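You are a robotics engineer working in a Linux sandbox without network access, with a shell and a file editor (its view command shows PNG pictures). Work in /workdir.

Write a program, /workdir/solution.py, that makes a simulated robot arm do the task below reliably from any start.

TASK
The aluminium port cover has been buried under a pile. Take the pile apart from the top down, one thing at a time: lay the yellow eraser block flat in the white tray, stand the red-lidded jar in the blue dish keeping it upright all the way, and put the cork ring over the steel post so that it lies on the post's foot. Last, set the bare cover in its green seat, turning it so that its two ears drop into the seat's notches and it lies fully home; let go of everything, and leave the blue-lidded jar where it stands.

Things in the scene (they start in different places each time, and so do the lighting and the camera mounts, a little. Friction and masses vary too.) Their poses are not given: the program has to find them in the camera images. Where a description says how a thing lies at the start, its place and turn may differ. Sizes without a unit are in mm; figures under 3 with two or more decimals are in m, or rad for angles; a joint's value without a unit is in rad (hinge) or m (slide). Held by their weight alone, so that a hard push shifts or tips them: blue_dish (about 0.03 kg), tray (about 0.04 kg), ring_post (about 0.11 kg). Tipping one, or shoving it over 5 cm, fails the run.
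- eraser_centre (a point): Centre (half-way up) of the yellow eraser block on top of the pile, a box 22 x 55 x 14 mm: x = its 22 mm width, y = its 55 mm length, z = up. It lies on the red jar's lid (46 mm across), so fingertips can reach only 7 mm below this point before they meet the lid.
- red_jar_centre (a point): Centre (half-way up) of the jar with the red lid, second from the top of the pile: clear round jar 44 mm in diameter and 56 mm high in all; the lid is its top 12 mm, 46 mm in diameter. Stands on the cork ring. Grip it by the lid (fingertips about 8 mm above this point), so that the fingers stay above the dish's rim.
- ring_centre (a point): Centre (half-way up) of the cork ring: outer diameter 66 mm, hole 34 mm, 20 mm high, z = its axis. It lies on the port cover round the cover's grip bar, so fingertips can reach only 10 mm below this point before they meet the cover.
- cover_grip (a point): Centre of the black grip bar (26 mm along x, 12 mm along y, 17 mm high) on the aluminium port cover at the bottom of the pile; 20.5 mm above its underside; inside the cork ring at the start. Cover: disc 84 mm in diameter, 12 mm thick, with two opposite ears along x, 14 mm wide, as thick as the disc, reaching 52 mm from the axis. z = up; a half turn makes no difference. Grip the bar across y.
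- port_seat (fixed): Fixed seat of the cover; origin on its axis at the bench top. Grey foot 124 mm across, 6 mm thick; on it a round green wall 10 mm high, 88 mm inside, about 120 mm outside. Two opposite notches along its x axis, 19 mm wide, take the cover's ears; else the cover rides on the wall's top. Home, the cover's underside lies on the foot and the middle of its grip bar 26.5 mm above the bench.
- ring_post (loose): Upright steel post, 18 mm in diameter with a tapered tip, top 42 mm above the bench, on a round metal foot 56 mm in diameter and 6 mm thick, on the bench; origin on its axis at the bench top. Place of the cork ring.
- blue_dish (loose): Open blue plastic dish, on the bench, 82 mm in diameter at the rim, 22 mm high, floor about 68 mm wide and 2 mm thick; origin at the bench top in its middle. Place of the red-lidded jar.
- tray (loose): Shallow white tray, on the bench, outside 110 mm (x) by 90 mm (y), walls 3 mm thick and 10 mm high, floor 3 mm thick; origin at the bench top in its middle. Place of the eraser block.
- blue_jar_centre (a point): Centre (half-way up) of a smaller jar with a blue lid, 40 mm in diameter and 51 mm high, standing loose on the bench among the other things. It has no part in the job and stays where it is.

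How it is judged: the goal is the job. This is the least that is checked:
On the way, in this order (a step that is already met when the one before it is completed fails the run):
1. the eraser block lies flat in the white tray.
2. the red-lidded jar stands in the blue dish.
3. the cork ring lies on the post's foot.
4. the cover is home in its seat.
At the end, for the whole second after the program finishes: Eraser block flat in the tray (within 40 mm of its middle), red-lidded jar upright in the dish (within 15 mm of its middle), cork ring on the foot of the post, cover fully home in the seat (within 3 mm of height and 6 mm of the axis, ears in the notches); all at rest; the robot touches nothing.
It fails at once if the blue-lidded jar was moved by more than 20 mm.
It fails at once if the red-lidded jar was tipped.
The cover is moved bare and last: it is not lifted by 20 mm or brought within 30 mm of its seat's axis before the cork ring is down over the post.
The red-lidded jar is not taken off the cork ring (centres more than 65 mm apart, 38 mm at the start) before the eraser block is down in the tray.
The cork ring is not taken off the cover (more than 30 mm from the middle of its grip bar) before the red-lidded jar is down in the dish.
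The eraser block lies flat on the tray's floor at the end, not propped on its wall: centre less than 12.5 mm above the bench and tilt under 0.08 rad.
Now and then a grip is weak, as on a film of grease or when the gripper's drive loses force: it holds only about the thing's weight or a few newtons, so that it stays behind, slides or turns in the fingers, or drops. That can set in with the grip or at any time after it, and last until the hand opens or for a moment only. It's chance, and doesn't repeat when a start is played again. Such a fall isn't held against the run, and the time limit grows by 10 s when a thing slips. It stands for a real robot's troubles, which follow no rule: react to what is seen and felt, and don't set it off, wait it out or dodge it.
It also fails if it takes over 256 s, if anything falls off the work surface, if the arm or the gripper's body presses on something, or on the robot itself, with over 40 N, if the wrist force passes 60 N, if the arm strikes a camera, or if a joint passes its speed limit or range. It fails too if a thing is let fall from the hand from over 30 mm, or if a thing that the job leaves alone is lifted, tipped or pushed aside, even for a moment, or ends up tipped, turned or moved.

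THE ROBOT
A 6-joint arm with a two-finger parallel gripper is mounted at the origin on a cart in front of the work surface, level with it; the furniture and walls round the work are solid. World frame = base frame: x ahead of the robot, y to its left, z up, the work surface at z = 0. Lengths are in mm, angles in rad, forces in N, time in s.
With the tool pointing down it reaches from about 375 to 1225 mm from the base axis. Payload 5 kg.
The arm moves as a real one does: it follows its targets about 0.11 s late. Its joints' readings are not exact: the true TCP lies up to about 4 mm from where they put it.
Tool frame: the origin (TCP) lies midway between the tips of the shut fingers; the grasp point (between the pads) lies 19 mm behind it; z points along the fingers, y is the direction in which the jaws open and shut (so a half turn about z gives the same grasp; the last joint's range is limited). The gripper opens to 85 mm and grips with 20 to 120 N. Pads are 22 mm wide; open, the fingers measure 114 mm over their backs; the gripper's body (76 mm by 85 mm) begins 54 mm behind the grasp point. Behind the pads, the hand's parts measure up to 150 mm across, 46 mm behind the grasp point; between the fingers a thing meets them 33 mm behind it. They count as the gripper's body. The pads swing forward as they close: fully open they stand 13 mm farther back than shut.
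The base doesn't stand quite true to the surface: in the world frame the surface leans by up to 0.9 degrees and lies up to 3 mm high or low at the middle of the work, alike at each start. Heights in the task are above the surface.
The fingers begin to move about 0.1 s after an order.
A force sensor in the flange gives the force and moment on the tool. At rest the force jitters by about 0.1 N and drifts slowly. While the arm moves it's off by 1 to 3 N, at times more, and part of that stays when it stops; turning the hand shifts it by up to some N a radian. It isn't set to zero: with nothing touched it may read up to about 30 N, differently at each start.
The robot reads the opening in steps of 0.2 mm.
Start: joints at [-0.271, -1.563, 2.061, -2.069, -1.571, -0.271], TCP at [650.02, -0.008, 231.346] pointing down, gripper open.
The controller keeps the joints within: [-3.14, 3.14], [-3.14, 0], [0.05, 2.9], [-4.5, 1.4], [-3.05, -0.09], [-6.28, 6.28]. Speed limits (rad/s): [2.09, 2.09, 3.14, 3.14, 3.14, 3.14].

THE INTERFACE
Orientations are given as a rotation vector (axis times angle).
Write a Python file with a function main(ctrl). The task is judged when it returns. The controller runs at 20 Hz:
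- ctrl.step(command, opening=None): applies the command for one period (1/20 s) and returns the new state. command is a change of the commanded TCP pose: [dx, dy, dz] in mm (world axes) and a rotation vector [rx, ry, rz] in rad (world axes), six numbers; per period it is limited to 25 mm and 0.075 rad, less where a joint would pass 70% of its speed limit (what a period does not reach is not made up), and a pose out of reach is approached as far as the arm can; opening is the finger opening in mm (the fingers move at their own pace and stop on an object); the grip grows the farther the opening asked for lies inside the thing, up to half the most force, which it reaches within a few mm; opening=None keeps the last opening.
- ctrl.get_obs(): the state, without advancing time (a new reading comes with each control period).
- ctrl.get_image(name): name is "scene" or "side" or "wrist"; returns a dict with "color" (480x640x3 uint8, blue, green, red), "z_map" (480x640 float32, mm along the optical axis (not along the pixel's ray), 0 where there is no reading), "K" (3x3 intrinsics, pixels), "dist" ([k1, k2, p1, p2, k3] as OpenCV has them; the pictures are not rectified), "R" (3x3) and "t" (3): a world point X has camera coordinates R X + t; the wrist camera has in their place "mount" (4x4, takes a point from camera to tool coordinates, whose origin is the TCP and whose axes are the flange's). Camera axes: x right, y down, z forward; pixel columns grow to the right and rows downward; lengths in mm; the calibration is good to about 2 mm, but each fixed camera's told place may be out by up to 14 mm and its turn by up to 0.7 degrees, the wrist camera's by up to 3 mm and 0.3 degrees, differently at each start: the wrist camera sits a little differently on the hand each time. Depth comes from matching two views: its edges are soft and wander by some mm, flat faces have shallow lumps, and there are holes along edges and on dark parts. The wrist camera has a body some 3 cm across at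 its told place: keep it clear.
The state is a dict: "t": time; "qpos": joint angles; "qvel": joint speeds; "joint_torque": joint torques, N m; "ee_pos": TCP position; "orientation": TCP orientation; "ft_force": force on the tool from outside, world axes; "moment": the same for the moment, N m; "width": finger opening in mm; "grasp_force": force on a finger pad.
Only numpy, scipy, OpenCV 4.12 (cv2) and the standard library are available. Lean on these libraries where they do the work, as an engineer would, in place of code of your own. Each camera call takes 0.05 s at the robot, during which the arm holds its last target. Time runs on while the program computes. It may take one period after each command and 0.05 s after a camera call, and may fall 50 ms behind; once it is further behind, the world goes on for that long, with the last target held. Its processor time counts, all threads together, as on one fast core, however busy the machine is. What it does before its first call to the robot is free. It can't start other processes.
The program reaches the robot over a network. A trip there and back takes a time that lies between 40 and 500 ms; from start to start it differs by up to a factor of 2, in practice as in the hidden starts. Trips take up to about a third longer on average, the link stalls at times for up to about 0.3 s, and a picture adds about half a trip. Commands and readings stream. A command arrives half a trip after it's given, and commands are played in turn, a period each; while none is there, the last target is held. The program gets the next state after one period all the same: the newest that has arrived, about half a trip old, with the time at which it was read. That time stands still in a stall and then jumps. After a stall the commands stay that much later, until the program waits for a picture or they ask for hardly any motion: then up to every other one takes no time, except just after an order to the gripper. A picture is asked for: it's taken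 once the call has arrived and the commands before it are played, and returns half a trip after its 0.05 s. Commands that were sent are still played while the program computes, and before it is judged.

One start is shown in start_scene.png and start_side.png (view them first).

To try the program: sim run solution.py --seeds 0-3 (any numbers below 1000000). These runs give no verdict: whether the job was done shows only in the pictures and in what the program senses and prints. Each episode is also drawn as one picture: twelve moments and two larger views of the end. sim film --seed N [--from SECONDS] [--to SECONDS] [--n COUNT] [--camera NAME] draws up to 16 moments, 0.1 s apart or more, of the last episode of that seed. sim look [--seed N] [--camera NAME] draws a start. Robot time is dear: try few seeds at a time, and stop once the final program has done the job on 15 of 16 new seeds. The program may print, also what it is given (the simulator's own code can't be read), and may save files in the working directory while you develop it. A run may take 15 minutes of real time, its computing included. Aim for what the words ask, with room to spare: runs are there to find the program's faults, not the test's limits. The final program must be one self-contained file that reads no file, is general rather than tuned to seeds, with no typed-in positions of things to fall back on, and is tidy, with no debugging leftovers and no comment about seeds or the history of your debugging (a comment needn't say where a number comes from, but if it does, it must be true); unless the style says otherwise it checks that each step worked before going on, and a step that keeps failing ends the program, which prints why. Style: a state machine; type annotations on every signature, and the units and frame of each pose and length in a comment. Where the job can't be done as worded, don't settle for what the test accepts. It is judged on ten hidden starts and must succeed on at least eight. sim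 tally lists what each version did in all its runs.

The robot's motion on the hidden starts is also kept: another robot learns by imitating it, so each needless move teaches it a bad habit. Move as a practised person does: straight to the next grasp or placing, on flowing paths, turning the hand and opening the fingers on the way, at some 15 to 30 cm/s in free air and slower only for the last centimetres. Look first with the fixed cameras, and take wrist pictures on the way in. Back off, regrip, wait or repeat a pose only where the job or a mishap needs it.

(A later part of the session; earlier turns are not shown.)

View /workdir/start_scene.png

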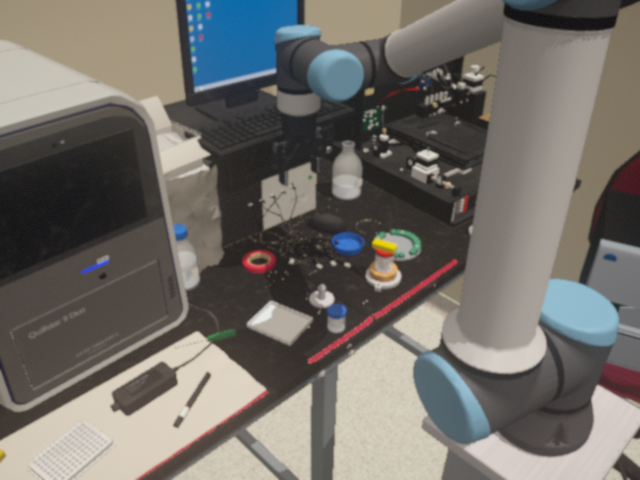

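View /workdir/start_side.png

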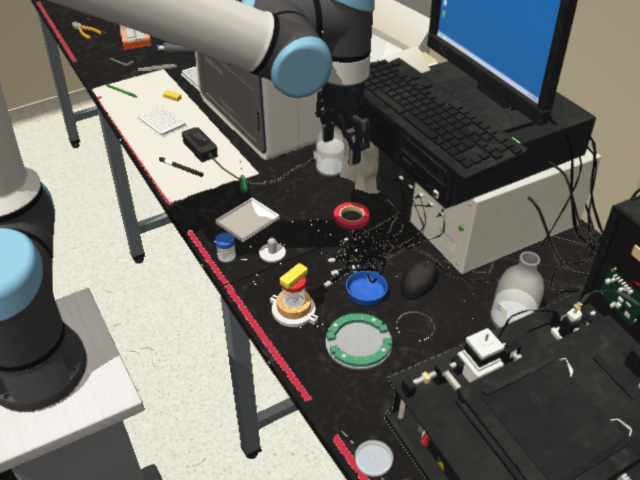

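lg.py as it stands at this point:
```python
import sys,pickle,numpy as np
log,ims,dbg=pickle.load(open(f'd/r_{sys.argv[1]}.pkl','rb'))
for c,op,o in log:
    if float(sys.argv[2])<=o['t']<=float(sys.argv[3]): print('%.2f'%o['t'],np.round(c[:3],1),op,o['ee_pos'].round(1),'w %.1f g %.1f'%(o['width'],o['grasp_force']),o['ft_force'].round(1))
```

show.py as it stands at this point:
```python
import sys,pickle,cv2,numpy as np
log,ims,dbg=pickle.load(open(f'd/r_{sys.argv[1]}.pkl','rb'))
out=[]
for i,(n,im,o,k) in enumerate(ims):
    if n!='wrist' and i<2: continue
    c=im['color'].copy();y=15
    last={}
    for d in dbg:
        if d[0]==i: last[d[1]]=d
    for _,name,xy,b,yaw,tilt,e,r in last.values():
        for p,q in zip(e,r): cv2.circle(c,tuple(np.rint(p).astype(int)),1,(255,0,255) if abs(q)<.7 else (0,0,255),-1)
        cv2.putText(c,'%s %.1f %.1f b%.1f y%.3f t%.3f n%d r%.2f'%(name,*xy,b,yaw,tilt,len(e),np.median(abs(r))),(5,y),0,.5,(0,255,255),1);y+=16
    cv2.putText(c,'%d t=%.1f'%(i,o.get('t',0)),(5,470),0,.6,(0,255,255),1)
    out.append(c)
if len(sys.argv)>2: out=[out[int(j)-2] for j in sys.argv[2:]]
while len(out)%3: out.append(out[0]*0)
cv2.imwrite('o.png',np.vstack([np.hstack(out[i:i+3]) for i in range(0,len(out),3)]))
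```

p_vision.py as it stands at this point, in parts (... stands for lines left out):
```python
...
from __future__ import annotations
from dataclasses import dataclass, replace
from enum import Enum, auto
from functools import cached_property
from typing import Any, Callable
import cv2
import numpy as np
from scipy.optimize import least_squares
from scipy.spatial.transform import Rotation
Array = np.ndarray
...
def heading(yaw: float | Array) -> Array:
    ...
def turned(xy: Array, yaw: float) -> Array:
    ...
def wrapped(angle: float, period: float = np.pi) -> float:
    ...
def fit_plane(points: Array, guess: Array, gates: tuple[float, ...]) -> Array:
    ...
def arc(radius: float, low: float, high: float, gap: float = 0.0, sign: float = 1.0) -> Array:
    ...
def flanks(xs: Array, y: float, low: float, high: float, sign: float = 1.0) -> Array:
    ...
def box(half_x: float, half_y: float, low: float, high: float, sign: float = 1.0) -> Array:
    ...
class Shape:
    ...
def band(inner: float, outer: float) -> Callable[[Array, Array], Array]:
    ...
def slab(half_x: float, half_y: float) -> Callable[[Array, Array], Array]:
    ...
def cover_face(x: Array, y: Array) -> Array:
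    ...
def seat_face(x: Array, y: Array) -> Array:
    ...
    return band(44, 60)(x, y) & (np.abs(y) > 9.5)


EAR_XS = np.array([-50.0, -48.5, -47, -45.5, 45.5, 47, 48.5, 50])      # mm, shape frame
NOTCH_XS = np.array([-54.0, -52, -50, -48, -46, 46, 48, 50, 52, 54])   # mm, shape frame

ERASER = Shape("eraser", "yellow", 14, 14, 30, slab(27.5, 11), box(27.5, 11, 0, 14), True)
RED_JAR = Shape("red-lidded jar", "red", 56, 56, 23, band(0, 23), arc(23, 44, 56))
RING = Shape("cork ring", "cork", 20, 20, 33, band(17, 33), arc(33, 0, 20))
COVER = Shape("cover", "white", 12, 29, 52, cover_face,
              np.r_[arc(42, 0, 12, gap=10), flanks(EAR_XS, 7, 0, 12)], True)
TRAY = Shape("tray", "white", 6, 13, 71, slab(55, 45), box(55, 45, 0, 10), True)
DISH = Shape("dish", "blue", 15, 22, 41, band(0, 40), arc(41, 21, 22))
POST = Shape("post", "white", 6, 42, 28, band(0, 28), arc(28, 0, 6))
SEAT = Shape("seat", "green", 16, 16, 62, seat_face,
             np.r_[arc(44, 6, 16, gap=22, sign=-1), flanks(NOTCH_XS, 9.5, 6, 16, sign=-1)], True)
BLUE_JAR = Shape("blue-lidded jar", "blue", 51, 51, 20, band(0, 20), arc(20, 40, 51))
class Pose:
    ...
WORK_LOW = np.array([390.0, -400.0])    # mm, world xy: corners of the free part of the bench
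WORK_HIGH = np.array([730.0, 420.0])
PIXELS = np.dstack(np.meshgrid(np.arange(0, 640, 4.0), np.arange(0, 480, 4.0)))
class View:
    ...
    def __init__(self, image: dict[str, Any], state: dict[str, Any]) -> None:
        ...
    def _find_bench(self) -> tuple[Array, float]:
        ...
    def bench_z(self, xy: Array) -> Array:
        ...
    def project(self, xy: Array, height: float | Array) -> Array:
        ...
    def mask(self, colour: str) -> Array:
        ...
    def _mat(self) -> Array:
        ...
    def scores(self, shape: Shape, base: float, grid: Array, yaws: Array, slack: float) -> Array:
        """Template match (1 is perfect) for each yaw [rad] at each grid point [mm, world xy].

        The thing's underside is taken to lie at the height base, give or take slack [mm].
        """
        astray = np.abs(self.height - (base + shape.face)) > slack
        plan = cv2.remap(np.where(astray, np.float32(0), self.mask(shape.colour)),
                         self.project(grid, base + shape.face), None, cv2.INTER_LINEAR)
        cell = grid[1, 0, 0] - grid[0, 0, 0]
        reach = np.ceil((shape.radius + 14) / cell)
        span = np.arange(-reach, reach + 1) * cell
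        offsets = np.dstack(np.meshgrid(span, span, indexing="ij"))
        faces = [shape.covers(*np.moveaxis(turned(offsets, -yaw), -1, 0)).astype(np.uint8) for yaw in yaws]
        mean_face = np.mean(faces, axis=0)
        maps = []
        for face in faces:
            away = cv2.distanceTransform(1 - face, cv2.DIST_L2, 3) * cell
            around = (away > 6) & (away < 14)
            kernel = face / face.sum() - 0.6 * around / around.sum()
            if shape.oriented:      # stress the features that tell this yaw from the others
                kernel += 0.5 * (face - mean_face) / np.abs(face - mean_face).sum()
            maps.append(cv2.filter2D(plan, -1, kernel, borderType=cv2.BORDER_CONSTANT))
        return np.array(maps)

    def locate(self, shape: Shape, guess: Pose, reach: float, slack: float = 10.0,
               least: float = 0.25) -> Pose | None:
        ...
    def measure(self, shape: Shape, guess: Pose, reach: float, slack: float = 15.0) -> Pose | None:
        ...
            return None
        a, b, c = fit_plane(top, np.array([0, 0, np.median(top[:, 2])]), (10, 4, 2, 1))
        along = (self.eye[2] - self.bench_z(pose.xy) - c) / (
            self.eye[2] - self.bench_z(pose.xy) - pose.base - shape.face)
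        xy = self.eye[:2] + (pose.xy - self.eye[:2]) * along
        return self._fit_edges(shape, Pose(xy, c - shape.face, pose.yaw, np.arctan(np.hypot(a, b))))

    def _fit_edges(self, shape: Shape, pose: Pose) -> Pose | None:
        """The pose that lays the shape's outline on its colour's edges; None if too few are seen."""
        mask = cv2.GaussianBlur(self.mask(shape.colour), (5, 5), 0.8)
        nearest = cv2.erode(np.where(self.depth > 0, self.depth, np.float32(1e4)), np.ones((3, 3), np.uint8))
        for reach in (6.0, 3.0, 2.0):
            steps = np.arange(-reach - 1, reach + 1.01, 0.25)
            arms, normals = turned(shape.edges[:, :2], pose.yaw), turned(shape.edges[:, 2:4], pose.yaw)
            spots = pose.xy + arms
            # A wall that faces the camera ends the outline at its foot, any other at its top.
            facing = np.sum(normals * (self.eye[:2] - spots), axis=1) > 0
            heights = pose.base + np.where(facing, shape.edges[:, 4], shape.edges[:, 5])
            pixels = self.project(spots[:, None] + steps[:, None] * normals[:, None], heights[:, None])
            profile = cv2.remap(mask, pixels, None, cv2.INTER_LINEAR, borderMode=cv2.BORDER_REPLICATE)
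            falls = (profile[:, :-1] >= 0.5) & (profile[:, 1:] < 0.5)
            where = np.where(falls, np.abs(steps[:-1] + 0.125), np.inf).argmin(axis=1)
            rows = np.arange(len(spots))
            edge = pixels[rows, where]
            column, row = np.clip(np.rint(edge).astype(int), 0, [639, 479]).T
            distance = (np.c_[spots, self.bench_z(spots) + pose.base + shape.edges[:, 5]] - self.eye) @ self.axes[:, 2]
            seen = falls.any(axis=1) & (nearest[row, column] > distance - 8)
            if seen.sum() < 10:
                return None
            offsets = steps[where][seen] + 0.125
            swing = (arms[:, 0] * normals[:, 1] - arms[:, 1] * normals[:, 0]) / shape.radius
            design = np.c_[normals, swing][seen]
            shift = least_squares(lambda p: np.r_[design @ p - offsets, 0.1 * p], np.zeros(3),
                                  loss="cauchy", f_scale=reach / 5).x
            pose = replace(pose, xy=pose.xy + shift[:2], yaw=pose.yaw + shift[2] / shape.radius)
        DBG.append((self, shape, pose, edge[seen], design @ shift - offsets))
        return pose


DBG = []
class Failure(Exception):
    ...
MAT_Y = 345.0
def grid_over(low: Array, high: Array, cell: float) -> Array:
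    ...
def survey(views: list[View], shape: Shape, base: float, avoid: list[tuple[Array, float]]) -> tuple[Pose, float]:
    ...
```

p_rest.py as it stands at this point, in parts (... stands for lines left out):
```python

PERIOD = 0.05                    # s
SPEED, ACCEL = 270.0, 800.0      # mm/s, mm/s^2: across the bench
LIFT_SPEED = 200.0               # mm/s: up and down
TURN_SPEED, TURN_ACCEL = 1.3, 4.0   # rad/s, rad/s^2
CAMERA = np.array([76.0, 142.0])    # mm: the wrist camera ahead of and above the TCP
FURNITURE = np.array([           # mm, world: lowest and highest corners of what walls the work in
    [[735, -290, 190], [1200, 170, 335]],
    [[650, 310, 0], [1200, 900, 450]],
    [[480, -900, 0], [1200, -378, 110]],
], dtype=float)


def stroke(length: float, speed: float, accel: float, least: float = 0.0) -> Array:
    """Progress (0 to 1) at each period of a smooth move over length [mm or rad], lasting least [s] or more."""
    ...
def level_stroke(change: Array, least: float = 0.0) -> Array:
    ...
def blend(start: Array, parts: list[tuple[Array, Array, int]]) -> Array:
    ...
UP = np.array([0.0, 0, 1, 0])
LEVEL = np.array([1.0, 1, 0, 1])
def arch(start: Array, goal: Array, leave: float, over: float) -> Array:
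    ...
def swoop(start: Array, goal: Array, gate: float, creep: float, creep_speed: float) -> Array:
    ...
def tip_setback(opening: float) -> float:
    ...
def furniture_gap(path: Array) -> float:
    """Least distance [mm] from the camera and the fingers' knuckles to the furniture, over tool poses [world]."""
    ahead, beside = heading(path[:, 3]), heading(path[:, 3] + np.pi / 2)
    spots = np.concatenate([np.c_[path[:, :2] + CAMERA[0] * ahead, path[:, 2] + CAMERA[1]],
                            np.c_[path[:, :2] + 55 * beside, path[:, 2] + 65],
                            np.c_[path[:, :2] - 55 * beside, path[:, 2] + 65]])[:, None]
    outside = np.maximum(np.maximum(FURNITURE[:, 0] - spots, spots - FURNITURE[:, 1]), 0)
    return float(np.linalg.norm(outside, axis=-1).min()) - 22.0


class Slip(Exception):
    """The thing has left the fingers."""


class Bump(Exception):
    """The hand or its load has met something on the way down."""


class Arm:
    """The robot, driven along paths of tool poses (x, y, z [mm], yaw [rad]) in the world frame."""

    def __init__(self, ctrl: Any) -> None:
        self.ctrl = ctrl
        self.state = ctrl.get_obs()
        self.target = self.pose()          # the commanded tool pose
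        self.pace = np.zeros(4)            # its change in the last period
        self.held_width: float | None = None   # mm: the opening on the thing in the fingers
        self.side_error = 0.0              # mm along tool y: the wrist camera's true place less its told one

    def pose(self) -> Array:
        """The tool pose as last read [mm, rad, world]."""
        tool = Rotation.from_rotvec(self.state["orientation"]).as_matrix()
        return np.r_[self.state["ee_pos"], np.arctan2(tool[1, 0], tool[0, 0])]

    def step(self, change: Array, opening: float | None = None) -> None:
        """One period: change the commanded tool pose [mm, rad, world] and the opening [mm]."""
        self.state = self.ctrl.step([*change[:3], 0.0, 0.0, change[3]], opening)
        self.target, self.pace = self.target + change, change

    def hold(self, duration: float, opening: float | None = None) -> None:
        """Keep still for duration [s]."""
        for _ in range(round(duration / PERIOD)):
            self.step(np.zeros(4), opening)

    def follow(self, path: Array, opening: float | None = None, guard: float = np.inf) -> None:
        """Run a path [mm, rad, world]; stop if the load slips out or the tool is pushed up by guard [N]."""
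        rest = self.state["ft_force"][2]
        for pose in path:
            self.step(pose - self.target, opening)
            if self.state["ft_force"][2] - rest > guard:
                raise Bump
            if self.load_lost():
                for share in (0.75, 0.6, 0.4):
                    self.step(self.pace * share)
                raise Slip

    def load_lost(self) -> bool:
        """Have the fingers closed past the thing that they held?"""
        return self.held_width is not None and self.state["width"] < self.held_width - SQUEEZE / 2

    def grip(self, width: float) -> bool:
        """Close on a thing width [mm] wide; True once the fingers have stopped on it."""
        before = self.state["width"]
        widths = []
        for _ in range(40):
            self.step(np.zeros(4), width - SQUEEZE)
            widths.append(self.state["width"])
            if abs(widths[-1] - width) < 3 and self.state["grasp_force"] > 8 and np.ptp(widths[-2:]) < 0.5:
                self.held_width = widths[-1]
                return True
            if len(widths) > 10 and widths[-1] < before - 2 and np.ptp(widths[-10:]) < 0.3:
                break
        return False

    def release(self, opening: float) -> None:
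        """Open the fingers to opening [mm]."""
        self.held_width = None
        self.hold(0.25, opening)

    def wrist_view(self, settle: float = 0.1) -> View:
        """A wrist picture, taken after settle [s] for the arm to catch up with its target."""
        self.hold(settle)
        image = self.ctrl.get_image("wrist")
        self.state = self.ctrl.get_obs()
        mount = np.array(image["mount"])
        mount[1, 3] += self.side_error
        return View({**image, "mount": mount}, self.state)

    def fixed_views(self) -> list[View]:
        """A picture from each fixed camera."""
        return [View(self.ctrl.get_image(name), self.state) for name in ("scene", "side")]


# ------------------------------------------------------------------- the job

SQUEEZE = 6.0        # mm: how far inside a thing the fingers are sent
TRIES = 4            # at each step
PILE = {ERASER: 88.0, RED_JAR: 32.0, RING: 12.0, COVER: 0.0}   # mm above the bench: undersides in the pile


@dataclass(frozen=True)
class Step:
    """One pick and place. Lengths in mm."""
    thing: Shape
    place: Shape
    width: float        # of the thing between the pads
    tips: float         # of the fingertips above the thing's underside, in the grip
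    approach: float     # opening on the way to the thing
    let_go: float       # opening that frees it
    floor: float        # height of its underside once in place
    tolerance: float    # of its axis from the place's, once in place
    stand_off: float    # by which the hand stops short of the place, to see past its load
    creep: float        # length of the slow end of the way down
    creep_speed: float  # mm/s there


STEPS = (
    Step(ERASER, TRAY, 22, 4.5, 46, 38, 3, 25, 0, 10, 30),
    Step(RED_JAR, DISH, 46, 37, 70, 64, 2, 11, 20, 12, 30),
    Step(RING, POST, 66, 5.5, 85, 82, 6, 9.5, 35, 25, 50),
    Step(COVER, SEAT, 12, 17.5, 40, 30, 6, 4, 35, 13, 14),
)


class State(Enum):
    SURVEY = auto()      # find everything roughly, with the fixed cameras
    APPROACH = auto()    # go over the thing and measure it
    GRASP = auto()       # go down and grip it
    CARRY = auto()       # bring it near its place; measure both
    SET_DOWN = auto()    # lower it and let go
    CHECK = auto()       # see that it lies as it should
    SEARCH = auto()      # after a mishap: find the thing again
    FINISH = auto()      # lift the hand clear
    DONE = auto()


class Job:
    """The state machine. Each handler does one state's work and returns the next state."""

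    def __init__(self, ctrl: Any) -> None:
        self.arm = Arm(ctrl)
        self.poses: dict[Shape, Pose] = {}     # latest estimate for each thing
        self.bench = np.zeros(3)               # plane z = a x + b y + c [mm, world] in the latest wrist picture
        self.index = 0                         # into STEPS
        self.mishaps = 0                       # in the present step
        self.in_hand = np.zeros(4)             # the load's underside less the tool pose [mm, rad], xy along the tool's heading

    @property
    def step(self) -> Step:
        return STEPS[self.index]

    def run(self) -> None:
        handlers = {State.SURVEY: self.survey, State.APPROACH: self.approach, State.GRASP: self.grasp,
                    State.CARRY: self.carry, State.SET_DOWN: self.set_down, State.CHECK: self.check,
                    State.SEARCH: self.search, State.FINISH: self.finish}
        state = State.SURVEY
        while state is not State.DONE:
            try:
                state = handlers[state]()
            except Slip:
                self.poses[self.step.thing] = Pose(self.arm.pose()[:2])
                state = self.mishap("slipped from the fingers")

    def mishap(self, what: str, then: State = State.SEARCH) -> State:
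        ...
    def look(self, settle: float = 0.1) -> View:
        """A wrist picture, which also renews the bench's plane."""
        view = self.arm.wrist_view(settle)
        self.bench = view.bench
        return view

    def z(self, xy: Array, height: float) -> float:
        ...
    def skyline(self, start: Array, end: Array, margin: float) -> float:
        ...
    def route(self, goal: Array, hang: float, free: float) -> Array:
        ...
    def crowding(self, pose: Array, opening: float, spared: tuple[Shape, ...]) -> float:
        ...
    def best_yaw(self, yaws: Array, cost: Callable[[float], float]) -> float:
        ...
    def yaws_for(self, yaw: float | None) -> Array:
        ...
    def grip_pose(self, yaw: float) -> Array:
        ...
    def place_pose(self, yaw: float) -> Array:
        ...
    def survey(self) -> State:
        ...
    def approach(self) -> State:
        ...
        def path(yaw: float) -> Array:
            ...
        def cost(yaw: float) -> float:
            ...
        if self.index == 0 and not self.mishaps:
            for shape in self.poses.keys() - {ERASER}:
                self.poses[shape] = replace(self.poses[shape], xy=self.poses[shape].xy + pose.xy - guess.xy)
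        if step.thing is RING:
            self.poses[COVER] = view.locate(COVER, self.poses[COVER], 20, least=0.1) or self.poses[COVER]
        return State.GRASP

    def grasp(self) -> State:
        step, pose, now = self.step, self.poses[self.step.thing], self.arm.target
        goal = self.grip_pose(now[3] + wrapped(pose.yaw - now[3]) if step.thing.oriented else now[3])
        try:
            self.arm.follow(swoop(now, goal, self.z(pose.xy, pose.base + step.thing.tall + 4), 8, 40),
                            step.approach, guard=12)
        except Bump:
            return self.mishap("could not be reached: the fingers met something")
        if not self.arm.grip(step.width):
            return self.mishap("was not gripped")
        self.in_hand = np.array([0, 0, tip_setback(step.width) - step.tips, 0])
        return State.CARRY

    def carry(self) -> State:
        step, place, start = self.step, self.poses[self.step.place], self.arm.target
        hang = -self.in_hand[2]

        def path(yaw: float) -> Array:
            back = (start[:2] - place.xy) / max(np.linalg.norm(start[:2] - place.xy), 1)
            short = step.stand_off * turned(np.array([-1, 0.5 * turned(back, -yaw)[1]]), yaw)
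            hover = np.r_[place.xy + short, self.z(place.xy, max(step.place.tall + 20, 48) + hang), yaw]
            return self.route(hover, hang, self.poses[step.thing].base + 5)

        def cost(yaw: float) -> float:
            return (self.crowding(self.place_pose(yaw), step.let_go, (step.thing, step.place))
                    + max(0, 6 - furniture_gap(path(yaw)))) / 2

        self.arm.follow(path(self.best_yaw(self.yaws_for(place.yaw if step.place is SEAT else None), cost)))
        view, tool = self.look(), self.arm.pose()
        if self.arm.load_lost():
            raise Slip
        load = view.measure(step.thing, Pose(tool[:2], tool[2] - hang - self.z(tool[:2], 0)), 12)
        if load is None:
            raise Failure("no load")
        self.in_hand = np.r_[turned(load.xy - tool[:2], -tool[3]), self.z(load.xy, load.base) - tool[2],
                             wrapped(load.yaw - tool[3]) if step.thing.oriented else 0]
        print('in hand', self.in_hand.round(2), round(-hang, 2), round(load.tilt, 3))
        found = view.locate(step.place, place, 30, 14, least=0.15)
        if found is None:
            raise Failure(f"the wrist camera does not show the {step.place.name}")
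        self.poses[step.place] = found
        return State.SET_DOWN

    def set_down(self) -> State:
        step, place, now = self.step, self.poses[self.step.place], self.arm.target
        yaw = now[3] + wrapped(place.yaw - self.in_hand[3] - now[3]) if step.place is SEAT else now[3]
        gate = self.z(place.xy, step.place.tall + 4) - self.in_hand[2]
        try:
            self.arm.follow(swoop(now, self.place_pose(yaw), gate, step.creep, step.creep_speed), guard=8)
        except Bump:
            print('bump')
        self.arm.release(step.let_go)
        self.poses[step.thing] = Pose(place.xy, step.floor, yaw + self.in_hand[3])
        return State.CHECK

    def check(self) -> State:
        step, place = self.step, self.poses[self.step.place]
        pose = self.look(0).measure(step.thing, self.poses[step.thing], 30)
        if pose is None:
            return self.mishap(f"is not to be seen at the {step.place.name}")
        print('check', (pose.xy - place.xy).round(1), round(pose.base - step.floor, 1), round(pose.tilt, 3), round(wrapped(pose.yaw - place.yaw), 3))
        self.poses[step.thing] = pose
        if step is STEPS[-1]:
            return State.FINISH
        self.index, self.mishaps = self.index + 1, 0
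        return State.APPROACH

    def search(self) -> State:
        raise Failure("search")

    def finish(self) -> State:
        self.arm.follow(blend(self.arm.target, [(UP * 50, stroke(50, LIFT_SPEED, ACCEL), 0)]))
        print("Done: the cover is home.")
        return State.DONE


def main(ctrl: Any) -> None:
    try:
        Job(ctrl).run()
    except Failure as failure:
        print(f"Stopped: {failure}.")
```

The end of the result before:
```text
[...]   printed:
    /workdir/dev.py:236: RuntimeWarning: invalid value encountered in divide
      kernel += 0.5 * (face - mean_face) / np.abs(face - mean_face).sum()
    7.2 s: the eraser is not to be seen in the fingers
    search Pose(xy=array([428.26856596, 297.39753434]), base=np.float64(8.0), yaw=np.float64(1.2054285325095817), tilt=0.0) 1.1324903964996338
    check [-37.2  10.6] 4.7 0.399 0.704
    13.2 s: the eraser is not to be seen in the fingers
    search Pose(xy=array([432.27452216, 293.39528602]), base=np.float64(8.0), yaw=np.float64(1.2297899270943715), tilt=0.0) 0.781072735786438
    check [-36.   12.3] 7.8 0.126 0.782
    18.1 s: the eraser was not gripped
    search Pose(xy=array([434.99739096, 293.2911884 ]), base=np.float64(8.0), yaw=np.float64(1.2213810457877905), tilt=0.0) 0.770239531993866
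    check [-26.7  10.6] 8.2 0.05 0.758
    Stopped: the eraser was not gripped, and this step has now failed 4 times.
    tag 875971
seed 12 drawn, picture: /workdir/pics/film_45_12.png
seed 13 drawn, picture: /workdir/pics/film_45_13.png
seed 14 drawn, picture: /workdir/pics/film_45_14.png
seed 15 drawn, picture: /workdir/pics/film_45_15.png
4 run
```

```bash
cd /workdir; python3 lg.py 044891 21.2 22.2;python3 lg.py 439060 48.5 50.6 | cut -c1-110| awk 'NR%2'; python3 show.py 044891; cp o.png o2.png; python3 show.py 875971
```

View /workdir/o.png

```text
21.22 [0. 0. 0.] 64.7 [ 466.1 -166.4   14.5] w 85.0 g 0.0 [-1.2 30.7  8.2]
21.26 [0. 0. 0.] 64.7 [ 466.1 -166.4   14.2] w 85.0 g 0.0 [-1.  30.4  8. ]
21.26 [0. 0. 0.] 64.7 [ 466.1 -166.4   14.2] w 85.0 g 0.0 [-1.  30.4  8. ]
21.26 [0. 0. 0.] 64.7 [ 466.1 -166.4   14.2] w 85.0 g 0.0 [-1.  30.4  8. ]
21.30 [0. 0. 0.] 64.7 [ 466.2 -166.4   14. ] w 85.0 g 0.0 [-1.3 30.5  8.6]
21.35 [0. 0. 0.] 64.7 [ 466.2 -166.4   14. ] w 85.0 g 0.0 [-1.1 30.5  8.5]
21.40 [0. 0. 0.] 64.7 [ 466.2 -166.4   14. ] w 81.5 g 0.0 [-1.1 30.3  8.6]
21.51 [0. 0. 0.] 64.7 [ 466.2 -166.4   14. ] w 67.0 g 0.2 [-0.9 30.5  9.1]
21.51 [0. 0. 0.] 64.7 [ 466.2 -166.4   14. ] w 67.0 g 0.2 [-0.9 30.5  9.1]
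21.51 [0. 0. 0.] 64.7 [ 466.2 -166.4   14. ] w 67.0 g 0.2 [-0.9 30.5  9.1]
21.51 [0. 0. 0.] 64.7 [ 466.2 -166.4   14. ] w 67.0 g 0.2 [-0.9 30.5  9.1]
21.74 [0. 0. 0.] 64.7 [ 466.2 -166.4   14. ] w 64.6 g 0.1 [-1.  30.4  8.8]
21.83 [0. 0. 0.] 64.7 [ 466.2 -166.4   14. ] w 64.6 g 0.1 [-1.  30.5  9. ]
21.88 [0. 0. 0.] 64.7 [ 466.2 -166.4   14. ] w 64.6 g 0.1 [-1.1 30.7  9.1]
21.93 [0. 0. 0.] 64.7 [ 466.2 -166.4   14. ] w 64.6 g 0.1 [-1.  30.5  9.2]
21.97 [0. 0. 0.] 64.7 [ 466.2 -166.4   14. ] w 64.6 g 0.1 [-1.1 30.4  9.1]
22.02 [0. 0. 0.] 64.7 [ 466.2 -166.4   14. ] w 64.6 g 0.1 [-1.  30.6  8.9]
22.07 [0. 0. 0.] 85 [ 466.2 -166.4   14. ] w 64.6 g 0.1 [-1.2 30.7  9. ]
22.12 [0. 0. 0.] 85 [ 466.2 -166.4   14. ] w 64.6 g 0.1 [-1.1 30.5  8.9]
22.15 [0. 0. 0.] 85 [ 466.2 -166.4   14. ] w 64.6 g 0.1 [-0.8 30.4  9. ]
22.20 [0. 0. 0.] 85 [ 466.2 -166.4   14. ] w 64.6 g 0.1 [-1.1 30.4  9. ]
48.54 [0. 0. 0.] 10.7 [405.6 281.5  46.5] w 40.0 g 0.0 [ 4.7 16.8 -3.5]
48.74 [0. 0. 0.] 10.7 [405.8 281.6  38.9] w 40.0 g 0.0 [ 5.3 15.8 -3.3]
48.84 [0. 0. 0.] 10.7 [405.8 281.6  36.3] w 40.0 g 0.0 [ 4.5 16.4 -3.8]
48.92 [0. 0. 0.] 10.7 [405.8 281.6  35.3] w 40.0 g 0.0 [ 4.3 16.5 -3.5]
49.03 [0. 0. 0.] 10.7 [405.9 281.6  35. ] w 26.6 g 0.0 [ 4.3 16.8 -3.2]
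49.13 [0. 0. 0.] 10.7 [405.9 281.6  35. ] w 12.0 g 4.8 [ 3.2 19.1 -0.6]
49.25 [0. 0. 0.] 10.7 [406.  281.6  35.1] w 11.3 g 25.4 [ 4.1 16.6 -1.4]
49.34 [0.  0.  2.4] None [406.  281.6  35.1] w 11.3 g 25.4 [ 4.5 16.6 -1.8]
49.42 [0.8 2.6 7.5] None [405.9 281.6  35. ] w 11.8 g 9.5 [ 4.7 16.9 -2.7]
49.42 [0.8 2.6 5.4] None [405.9 281.6  35. ] w 11.8 g 9.5 [ 4.7 16.9 -2.7]
49.63 [0.  0.  0.3] None [405.9 281.6  35. ] w 11.8 g 7.7 [ 4.8 17.  -3.1]
49.75 [0. 0. 0.] None [405.9 281.6  35.1] w 11.8 g 7.5 [ 4.6 17.  -3.8]
50.43 [0. 0. 0.] None [408.8 291.4  66.4] w 10.7 g 0.0 [ 4.6 16.7 -4.3]
50.46 [0. 0. 0.] None [408.8 291.4  66.4] w 10.7 g 0.0 [ 4.5 16.8 -4.3]
```

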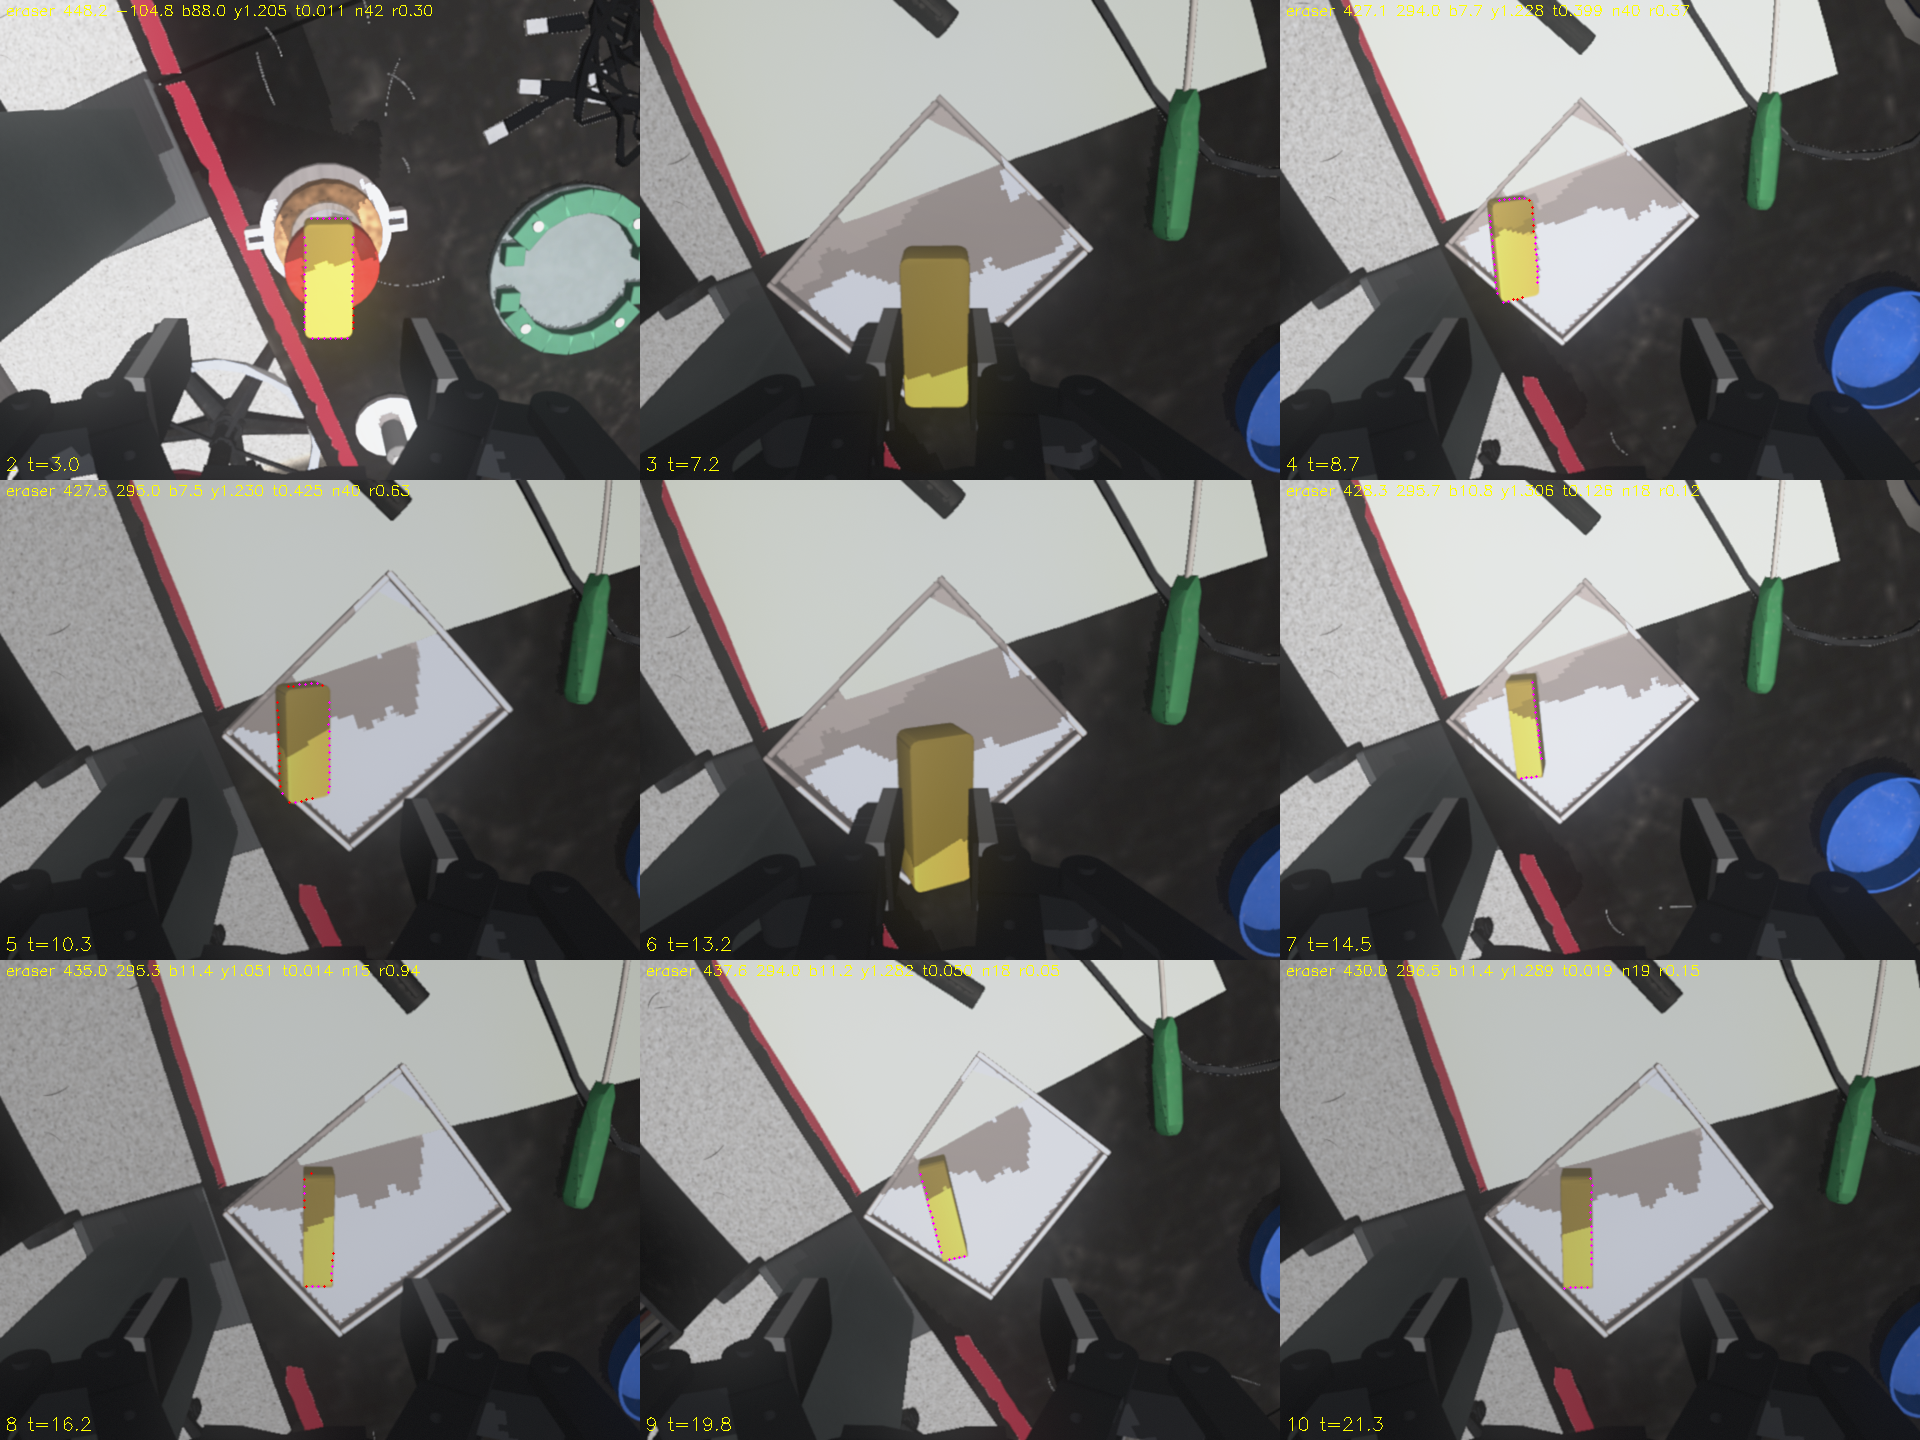

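```bash
cd /workdir; python3 - <<'E'
s=open('p_vision.py').read()
s=s.replace("if shape.oriented:      # stress","if len(faces) > 1:      # stress")
s=s.replace('RED_JAR = Shape','ERASER_ON_EDGE = Shape("eraser", "yellow", 22, 22, 30, slab(27.5, 7), box(27.5, 7, 0, 22), True)\nRED_JAR = Shape')
s=s.replace('''    def _fit_edges(''','''    def hunt(self, shape: Shape, near: Pose, reach: float, highest: float) -> tuple[Pose, float]:
        """As match, for a thing whose underside may lie at any height up to highest [mm]."""
        heights = self.height[self.mask(shape.colour) > 0]
        found = [self.match(shape, replace(near, base=base), reach, 7) for base in np.arange(0, highest, 8.0)
                 if np.sum(np.abs(heights - base - shape.face) < 7) > 200]
        return max(found, key=lambda pair: pair[1], default=(near, 0.0))

    def surroundings(self, shape: Shape, pose: Pose) -> Array:
        """Points (x, y [mm, world], height [mm]) of whatever lies round a thing."""
        own = cv2.dilate(self.mask(shape.colour), np.ones((13, 13), np.uint8)) > 0
        keep = ~own & (self.height < pose.base + shape.tall + 20)
        keep &= np.linalg.norm(self.points[..., :2] - pose.xy, axis=-1) < 75
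        return np.c_[self.points[keep][:, :2], self.height[keep]]

    def _fit_edges(''')
open('p_vision.py','w').write(s)

s=open('p_rest.py').read()
a=s.index('    def mind_load(');b=s.index('    def wrist_view(')
s=s[:a]+'''    def empty(self) -> bool:
        """Have the fingers reached their ordered opening without meeting anything?"""
        return self.state["grasp_force"] < 1.0 and self.state["width"] < self.opening + 0.5

    def mind_load(self) -> None:
        """Brake and raise Slip if the thing that was held has gone."""
        if self.loaded and self.empty():
            self.loaded, where = False, self.pose()
            for share in (0.8, 0.7, 0.5, 0.3):
                self.step(self.pace * share)
            raise Slip(where)

    def close_to(self, opening: float) -> None:
        """Order an opening [mm] and wait until the readings show the fingers at rest there or on a thing."""
        began, last = self.state["t"], self.state
        start_width = last["width"]
        for _ in range(50):
            self.step(np.zeros(4), opening)
            now = self.state
            steady = now["t"] > last["t"] + 0.02 and abs(now["width"] - last["width"]) < 0.3
            if steady and (abs(now["width"] - start_width) > 0.4 or now["t"] > began + 0.9):
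                return
            last = now if now["t"] > last["t"] + 0.02 else last

    def grip(self, width: float) -> bool:
        """Close lightly on a thing about width [mm] wide; True if the fingers bear on it."""
        self.close_to(width - SQUEEZE)
        for _ in range(3):
            force = self.state["grasp_force"]
            if 9 < force < 42:
                break
            self.close_to(self.state["width"] + force / 32 - SQUEEZE - 0.6 * self.empty())
        self.loaded = not self.empty()
        return self.loaded

    def release(self, opening: float) -> None:
        """Open the fingers to opening [mm]."""
        self.loaded = False
        self.hold(0.25, opening)

'''+s[b:]
s=s.replace("        self.held_width: float | None = None   # mm: the opening on the thing in the fingers\n","        self.opening = 85.0                # mm: the ordered opening\n        self.loaded = False\n")
s=s.replace("        self.target, self.pace = self.target + change, change\n","        self.target, self.pace = self.target + change, change\n        self.opening = self.opening if opening is None else opening\n")
s=s.replace("Step(RING, POST, 66,","Step(RING, POST, 65.2,")
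s=s.replace("\n\nclass State(Enum)","EDGE_STEP = replace(STEPS[0], thing=ERASER_ON_EDGE, width=14, tips=11, approach=36, let_go=44)\n\n\nclass State(Enum)")
s=s.replace("    SEARCH = auto()","    TOPPLE = auto()      # push over an eraser that has come to lie on its edge\n    SEARCH = auto()")
s=s.replace("State.SEARCH: self.search,","State.TOPPLE: self.topple, State.SEARCH: self.search,")
s=s.replace("TRIES = 4 ","TRIES = 6 ")
s=s.replace('''    @property
    def step(self) -> Step:
        return STEPS[self.index]

''','')
s=s.replace("        self.mishaps = 0   ","        self.step = STEPS[0]\n        self.view: View | None = None          # the latest wrist picture\n        self.mishaps = 0   ")
s=s.replace("""        view = self.arm.wrist_view(settle)
        self.bench = view.bench
        return view""","""        self.view = self.arm.wrist_view(settle)
        self.bench = self.view.bench
        return self.view""")
s=s.replace("        self.index, self.mishaps = self.index + 1, 0\n","        self.index, self.mishaps = self.index + 1, 0\n        self.step = STEPS[self.index]\n")
a=s.index('    def grasp(');b=s.index('    def carry(')
s=s[:a]+'''    def free_grip(self, goal: Array, opening: float) -> Array:
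        """For a thing that lies where it fell: goal [mm, rad, world], altered so that the fingertips meet nothing."""
        step, pose = self.step, self.poses[self.step.thing]
        goal = goal + UP * 15 * np.sin(pose.tilt)
        if step.thing is COVER:      # the fingers land on its own disc
            return goal
        if step.thing.oriented:
            options = [goal + np.r_[shift * heading(goal[3]), 0, 0] for shift in (0, 8, -8, 16, -16)]
        else:
            options = [goal + [0, 0, 0, turn] for turn in sorted(np.arange(-6, 7) * np.pi / 12, key=abs)]
        around = self.view.surroundings(step.thing, pose)
        for option in options:
            local = np.abs(turned(around[:, :2] - option[:2], -option[3]))
            under = around[(local[:, 0] < 14) & (local[:, 1] > step.width / 2) & (local[:, 1] < opening / 2 + 11), 2]
            if len(under) > 20:
                ground = np.sort(under)[-15]
                option[2] = max(option[2], self.z(pose.xy, ground + 4 - tip_setback(step.width)))
        return min(options, key=lambda option: round(option[2]) + self.crowding(option, opening, (step.thing,)) / 10
                   + max(0, 6 - furniture_gap(option[None] + UP * 60)))

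    def grasp(self) -> State:
        step, pose, now = self.step, self.poses[self.step.thing], self.arm.target
        goal = self.grip_pose(now[3] + wrapped(pose.yaw - now[3]) if step.thing.oriented else now[3])
        opening = step.approach
        if self.mishaps:
            opening = min(opening, step.width + 16)
            goal = self.free_grip(goal, opening)
        try:
            self.arm.follow(swoop(now, goal, self.z(pose.xy, pose.base + step.thing.tall + 4), 8, 40), opening, guard=12)
        except Bump:
            self.arm.lift(25)
            return self.mishap("could not be reached: the fingers met something")
        if not self.arm.grip(step.width):
            return self.mishap("was not gripped")
        self.in_hand = np.array([turned(pose.xy - goal[:2], -goal[3])[0], 0, self.z(pose.xy, pose.base) - goal[2]])
        return State.CARRY

'''+s[b:]
a=s.index("        held = Pose(tool[:2]");b=s.index("        place = view.locate(step.place")
s=s[:a]+'''        held = Pose(tool[:2] + turned(self.in_hand[:2], tool[3]), tool[2] + self.in_hand[2] - self.z(tool[:2], 0), tool[3])
        load = view.measure(step.thing, held, 15, swing=0)
        if load is None:
            return self.mishap("is felt in the fingers but not seen there", State.AIM)
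        sag = step.thing.radius * np.sin(load.tilt) if load.tilt > 0.03 else 0.0
        self.in_hand = np.r_[turned(load.xy - tool[:2], -tool[3]), self.z(load.xy, load.base - sag) - tool[2]]
        print('in hand', self.in_hand.round(2), round(load.base - held.base, 2), round(load.tilt, 3), round(wrapped(load.yaw - tool[3]), 3), self.arm.state['width'], round(self.arm.state['grasp_force'], 1))
        if step.thing is ERASER and not sag:   # the fingers centre their load: any offset seen is the camera's
            self.arm.side_error -= self.in_hand[1]
'''+s[b:]
s=s.replace("        self.arm.release(step.let_go)\n        return State.CHECK\n",'''        self.arm.release(step.let_go)
        return State.TOPPLE if step is EDGE_STEP else State.CHECK

    def topple(self) -> State:
        pose, now = self.poses[ERASER_ON_EDGE], self.arm.target
        raised = self.z(pose.xy, pose.base + 17 - tip_setback(self.step.let_go)) - now[2]
        side = min((heading(now[3] + np.pi / 2), heading(now[3] - np.pi / 2)),
                   key=lambda way: self.crowding(now + np.r_[36 * way, raised, 0], self.step.let_go, (ERASER_ON_EDGE, TRAY)))
        self.arm.follow(blend(now, [(UP * raised, stroke(raised, 60, ACCEL), 0),
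                                    (np.r_[36 * side, 0, 0], stroke(36, 45, 200), 2)]))
        self.arm.hold(0.2, 85)
        self.regard_as(STEPS[0], replace(pose, xy=pose.xy + 18 * side))
        return State.CHECK
''')
a=s.index('    def search(');b=s.index('    def finish(')
s=s[:a]+'''    def search(self) -> State:
        thing, last = self.step.thing, self.poses[self.step.thing]
        self.arm.release(max(self.step.approach, 70))
        hover = np.r_[last.xy, self.z(last.xy, max(last.base + thing.tall + 50, 110)), self.arm.target[3]]
        self.arm.follow(self.route(hover))
        view, highest = self.look(), PILE[STEPS[self.index].thing] + 35
        ways = (STEPS[0], EDGE_STEP) if self.index == 0 else (self.step,)
        step, rough, match = max(((way, *view.hunt(way.thing, last, 120, highest)) for way in ways),
                                 key=lambda found: found[2])
        print('search', step.width, rough, match)
        pose = view.measure(step.thing, rough, 10, swing=0.2) if match > 0.45 else None
        if pose is None:
            alike = [(other.xy, min(shape.radius, 45)) for shape, other in self.poses.items()
                     if shape.colour == thing.colour and shape is not thing]
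            self.poses[thing], match = survey(self.arm.fixed_views(), thing, 0.0, alike)
            if match < 0.3:
                raise Failure(f"the {thing.name} is lost or has fallen over")
            return self.mishap("has gone astray")
        self.regard_as(step, pose)
        if step is not EDGE_STEP and self.in_place():
            return self.advance()
        lined_up = not thing.oriented or abs(wrapped(pose.yaw - hover[3])) < 0.25
        return State.GRASP if lined_up and np.linalg.norm(pose.xy - hover[:2]) < 40 else State.APPROACH

    def regard_as(self, step: Step, pose: Pose) -> None:
        """Take the present thing to be that step's, at this pose."""
        del self.poses[self.step.thing]
        self.step, self.poses[step.thing] = step, pose

'''+s[b:]
s=s.replace("[[735, -290, 190], [1200, 170, 335]]","[[733, -290, 190], [1200, 170, 330]]").replace("[[650, 310, 0]","[[645, 315, 0]")
open('p_rest.py','w').write(s)
E
cat p_vision.py p_rest.py p_dbg.py > dev.py; sim run dev.py --seeds 12-15
```

```text
seed 12: ran (36.34 s, 0.53 s of it while the program computed)
  peaks (forces smoothed over 0.04 s; joint_speed as a share of its limit): {'wrist_N': 14.58, 'joint_speed': 0.38}
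  printed:
    in hand [ 0.14 -0.25 -2.85] 1.36 0.008 -0.001 21.09 22.3
       place moved [2.4 1.7] 0.01
    check [-0.  -0.2] 0.6 0.004 0.342
    in hand [  0.42  -0.57 -34.6 ] -0.28 0.005 0.0 45.066 20.4
       place moved [-2.6  1.6] 0.0
    check [-0.6 -0.2] 0.5 0.001 0.09
    in hand [ 2.18 -0.56  0.1 ] -0.93 0.001 0.0 64.38000000000001 27.7
       place moved [2.  1.2] 0.0
    check [-0.2  0.1] 0.5 0.001 0.09
    in hand [ -0.58  -0.64 -17.57] -0.09 0.01 -0.002 11.322000000000001 24.2
       place moved [8.3 7.6] 0.11
    check [ 0.6 -0.5] 0.5 0.001 -0.019
    Done: everything is in its place.
    tag 439060
seed 13: ran (40.93 s, 0.53 s of it while the program computed)
  peaks (forces smoothed over 0.04 s; joint_speed as a share of its limit): {'wrist_N': 9.28, 'joint_speed': 0.44}
  printed:
    in hand [-0.81 -2.02 -3.78] 1.43 0.034 -0.002 21.09 22.1
       place moved [-1.   2.1] -0.06
    check [0.1 0. ] 0.5 0.002 -1.279
    in hand [  0.18  -2.1  -35.16] -0.88 0.004 0.0 45.066 20.1
       place moved [-9.9  7.2] 0.0
    check [-0.2  0.5] 0.1 0.008 -1.341
    in hand [ 3.6  -1.19  0.09] -0.98 0.003 0.0 63.492000000000004 22.3
       place moved [1.9 2.9] 0.0
    check [ 0.  -0.1] 0.4 0.004 -1.079
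    in hand [  0.19  -1.97 -18.04] -0.56 0.006 -0.033 11.1 23.6
       place moved [2.  1.3] -0.04
    check [ 1.3 -0.1] 0.4 0.002 0.043
    Done: everything is in its place.
    tag 044891
seed 14: ran (35.98 s, 0.53 s of it while the program computed)
  peaks (forces smoothed over 0.04 s; joint_speed as a share of its limit): {'wrist_N': 16.52, 'joint_speed': 0.58}
  printed:
    in hand [ 0.25 -1.21 -3.02] 1.18 0.006 -0.0 21.09 22.9
       place moved [-5.5 -6.8] -0.03
    check [-1.2 -0. ] 0.6 0.006 -1.503
    in hand [  0.4   -2.49 -34.71] -0.43 0.006 0.0 45.066 20.6
       place moved [-14.2  -2.6] 0.0
    check [0.4 0.5] 0.3 0.002 -1.273
    in hand [ 3.41 -2.71  0.51] -0.61 0.011 0.0 64.158 8.6
       place moved [-6.3 -5.1] 0.0
    check [0.2 0.1] 0.5 0.002 1.345
    in hand [  0.57  -2.26 -17.81] -0.33 0.008 0.004 11.322000000000001 24.6
       place moved [-6.  -7.8] -0.01
    check [-0.1  0.1] 0.5 0.002 0.053
    Done: everything is in its place.
    tag 983688
seed 15: ran (35.66 s, 0.53 s of it while the program computed)
  peaks (forces smoothed over 0.04 s; joint_speed as a share of its limit): {'wrist_N': 13.28, 'joint_speed': 0.53}
  printed:
    in hand [ 0.53  2.1  -4.05] 0.14 0.007 0.003 21.09 21.0
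       place moved [-4.3  8.7] -0.08
    check [-1.7  1.9] 0.3 0.002 0.761
    in hand [  1.58   4.25 -34.84] -0.56 0.003 0.0 45.066 20.2
       place moved [-11.5   4.5] 0.0
    check [-1.2 -1.2] 0.2 0.005 1.206
    in hand [1.37 4.04 0.11] -1.0 0.005 0.0 64.158 22.0
       place moved [-3.2  4.1] 0.0
    check [-0.2  0.3] 0.5 0.003 1.206
    in hand [  1.08   4.14 -17.93] -0.39 0.002 -0.007 11.1 23.8
       place moved [2.1 7.4] -0.08
    check [ 0.6 -0.1] 0.5 0.001 -0.044
    Done: everything is in its place.
    tag 875971
seed 12 drawn, picture: /workdir/pics/film_49_12.png
seed 13 drawn, picture: /workdir/pics/film_49_13.png
seed 14 drawn, picture: /workdir/pics/film_49_14.png
seed 15 drawn, picture: /workdir/pics/film_49_15.png
4 run
```

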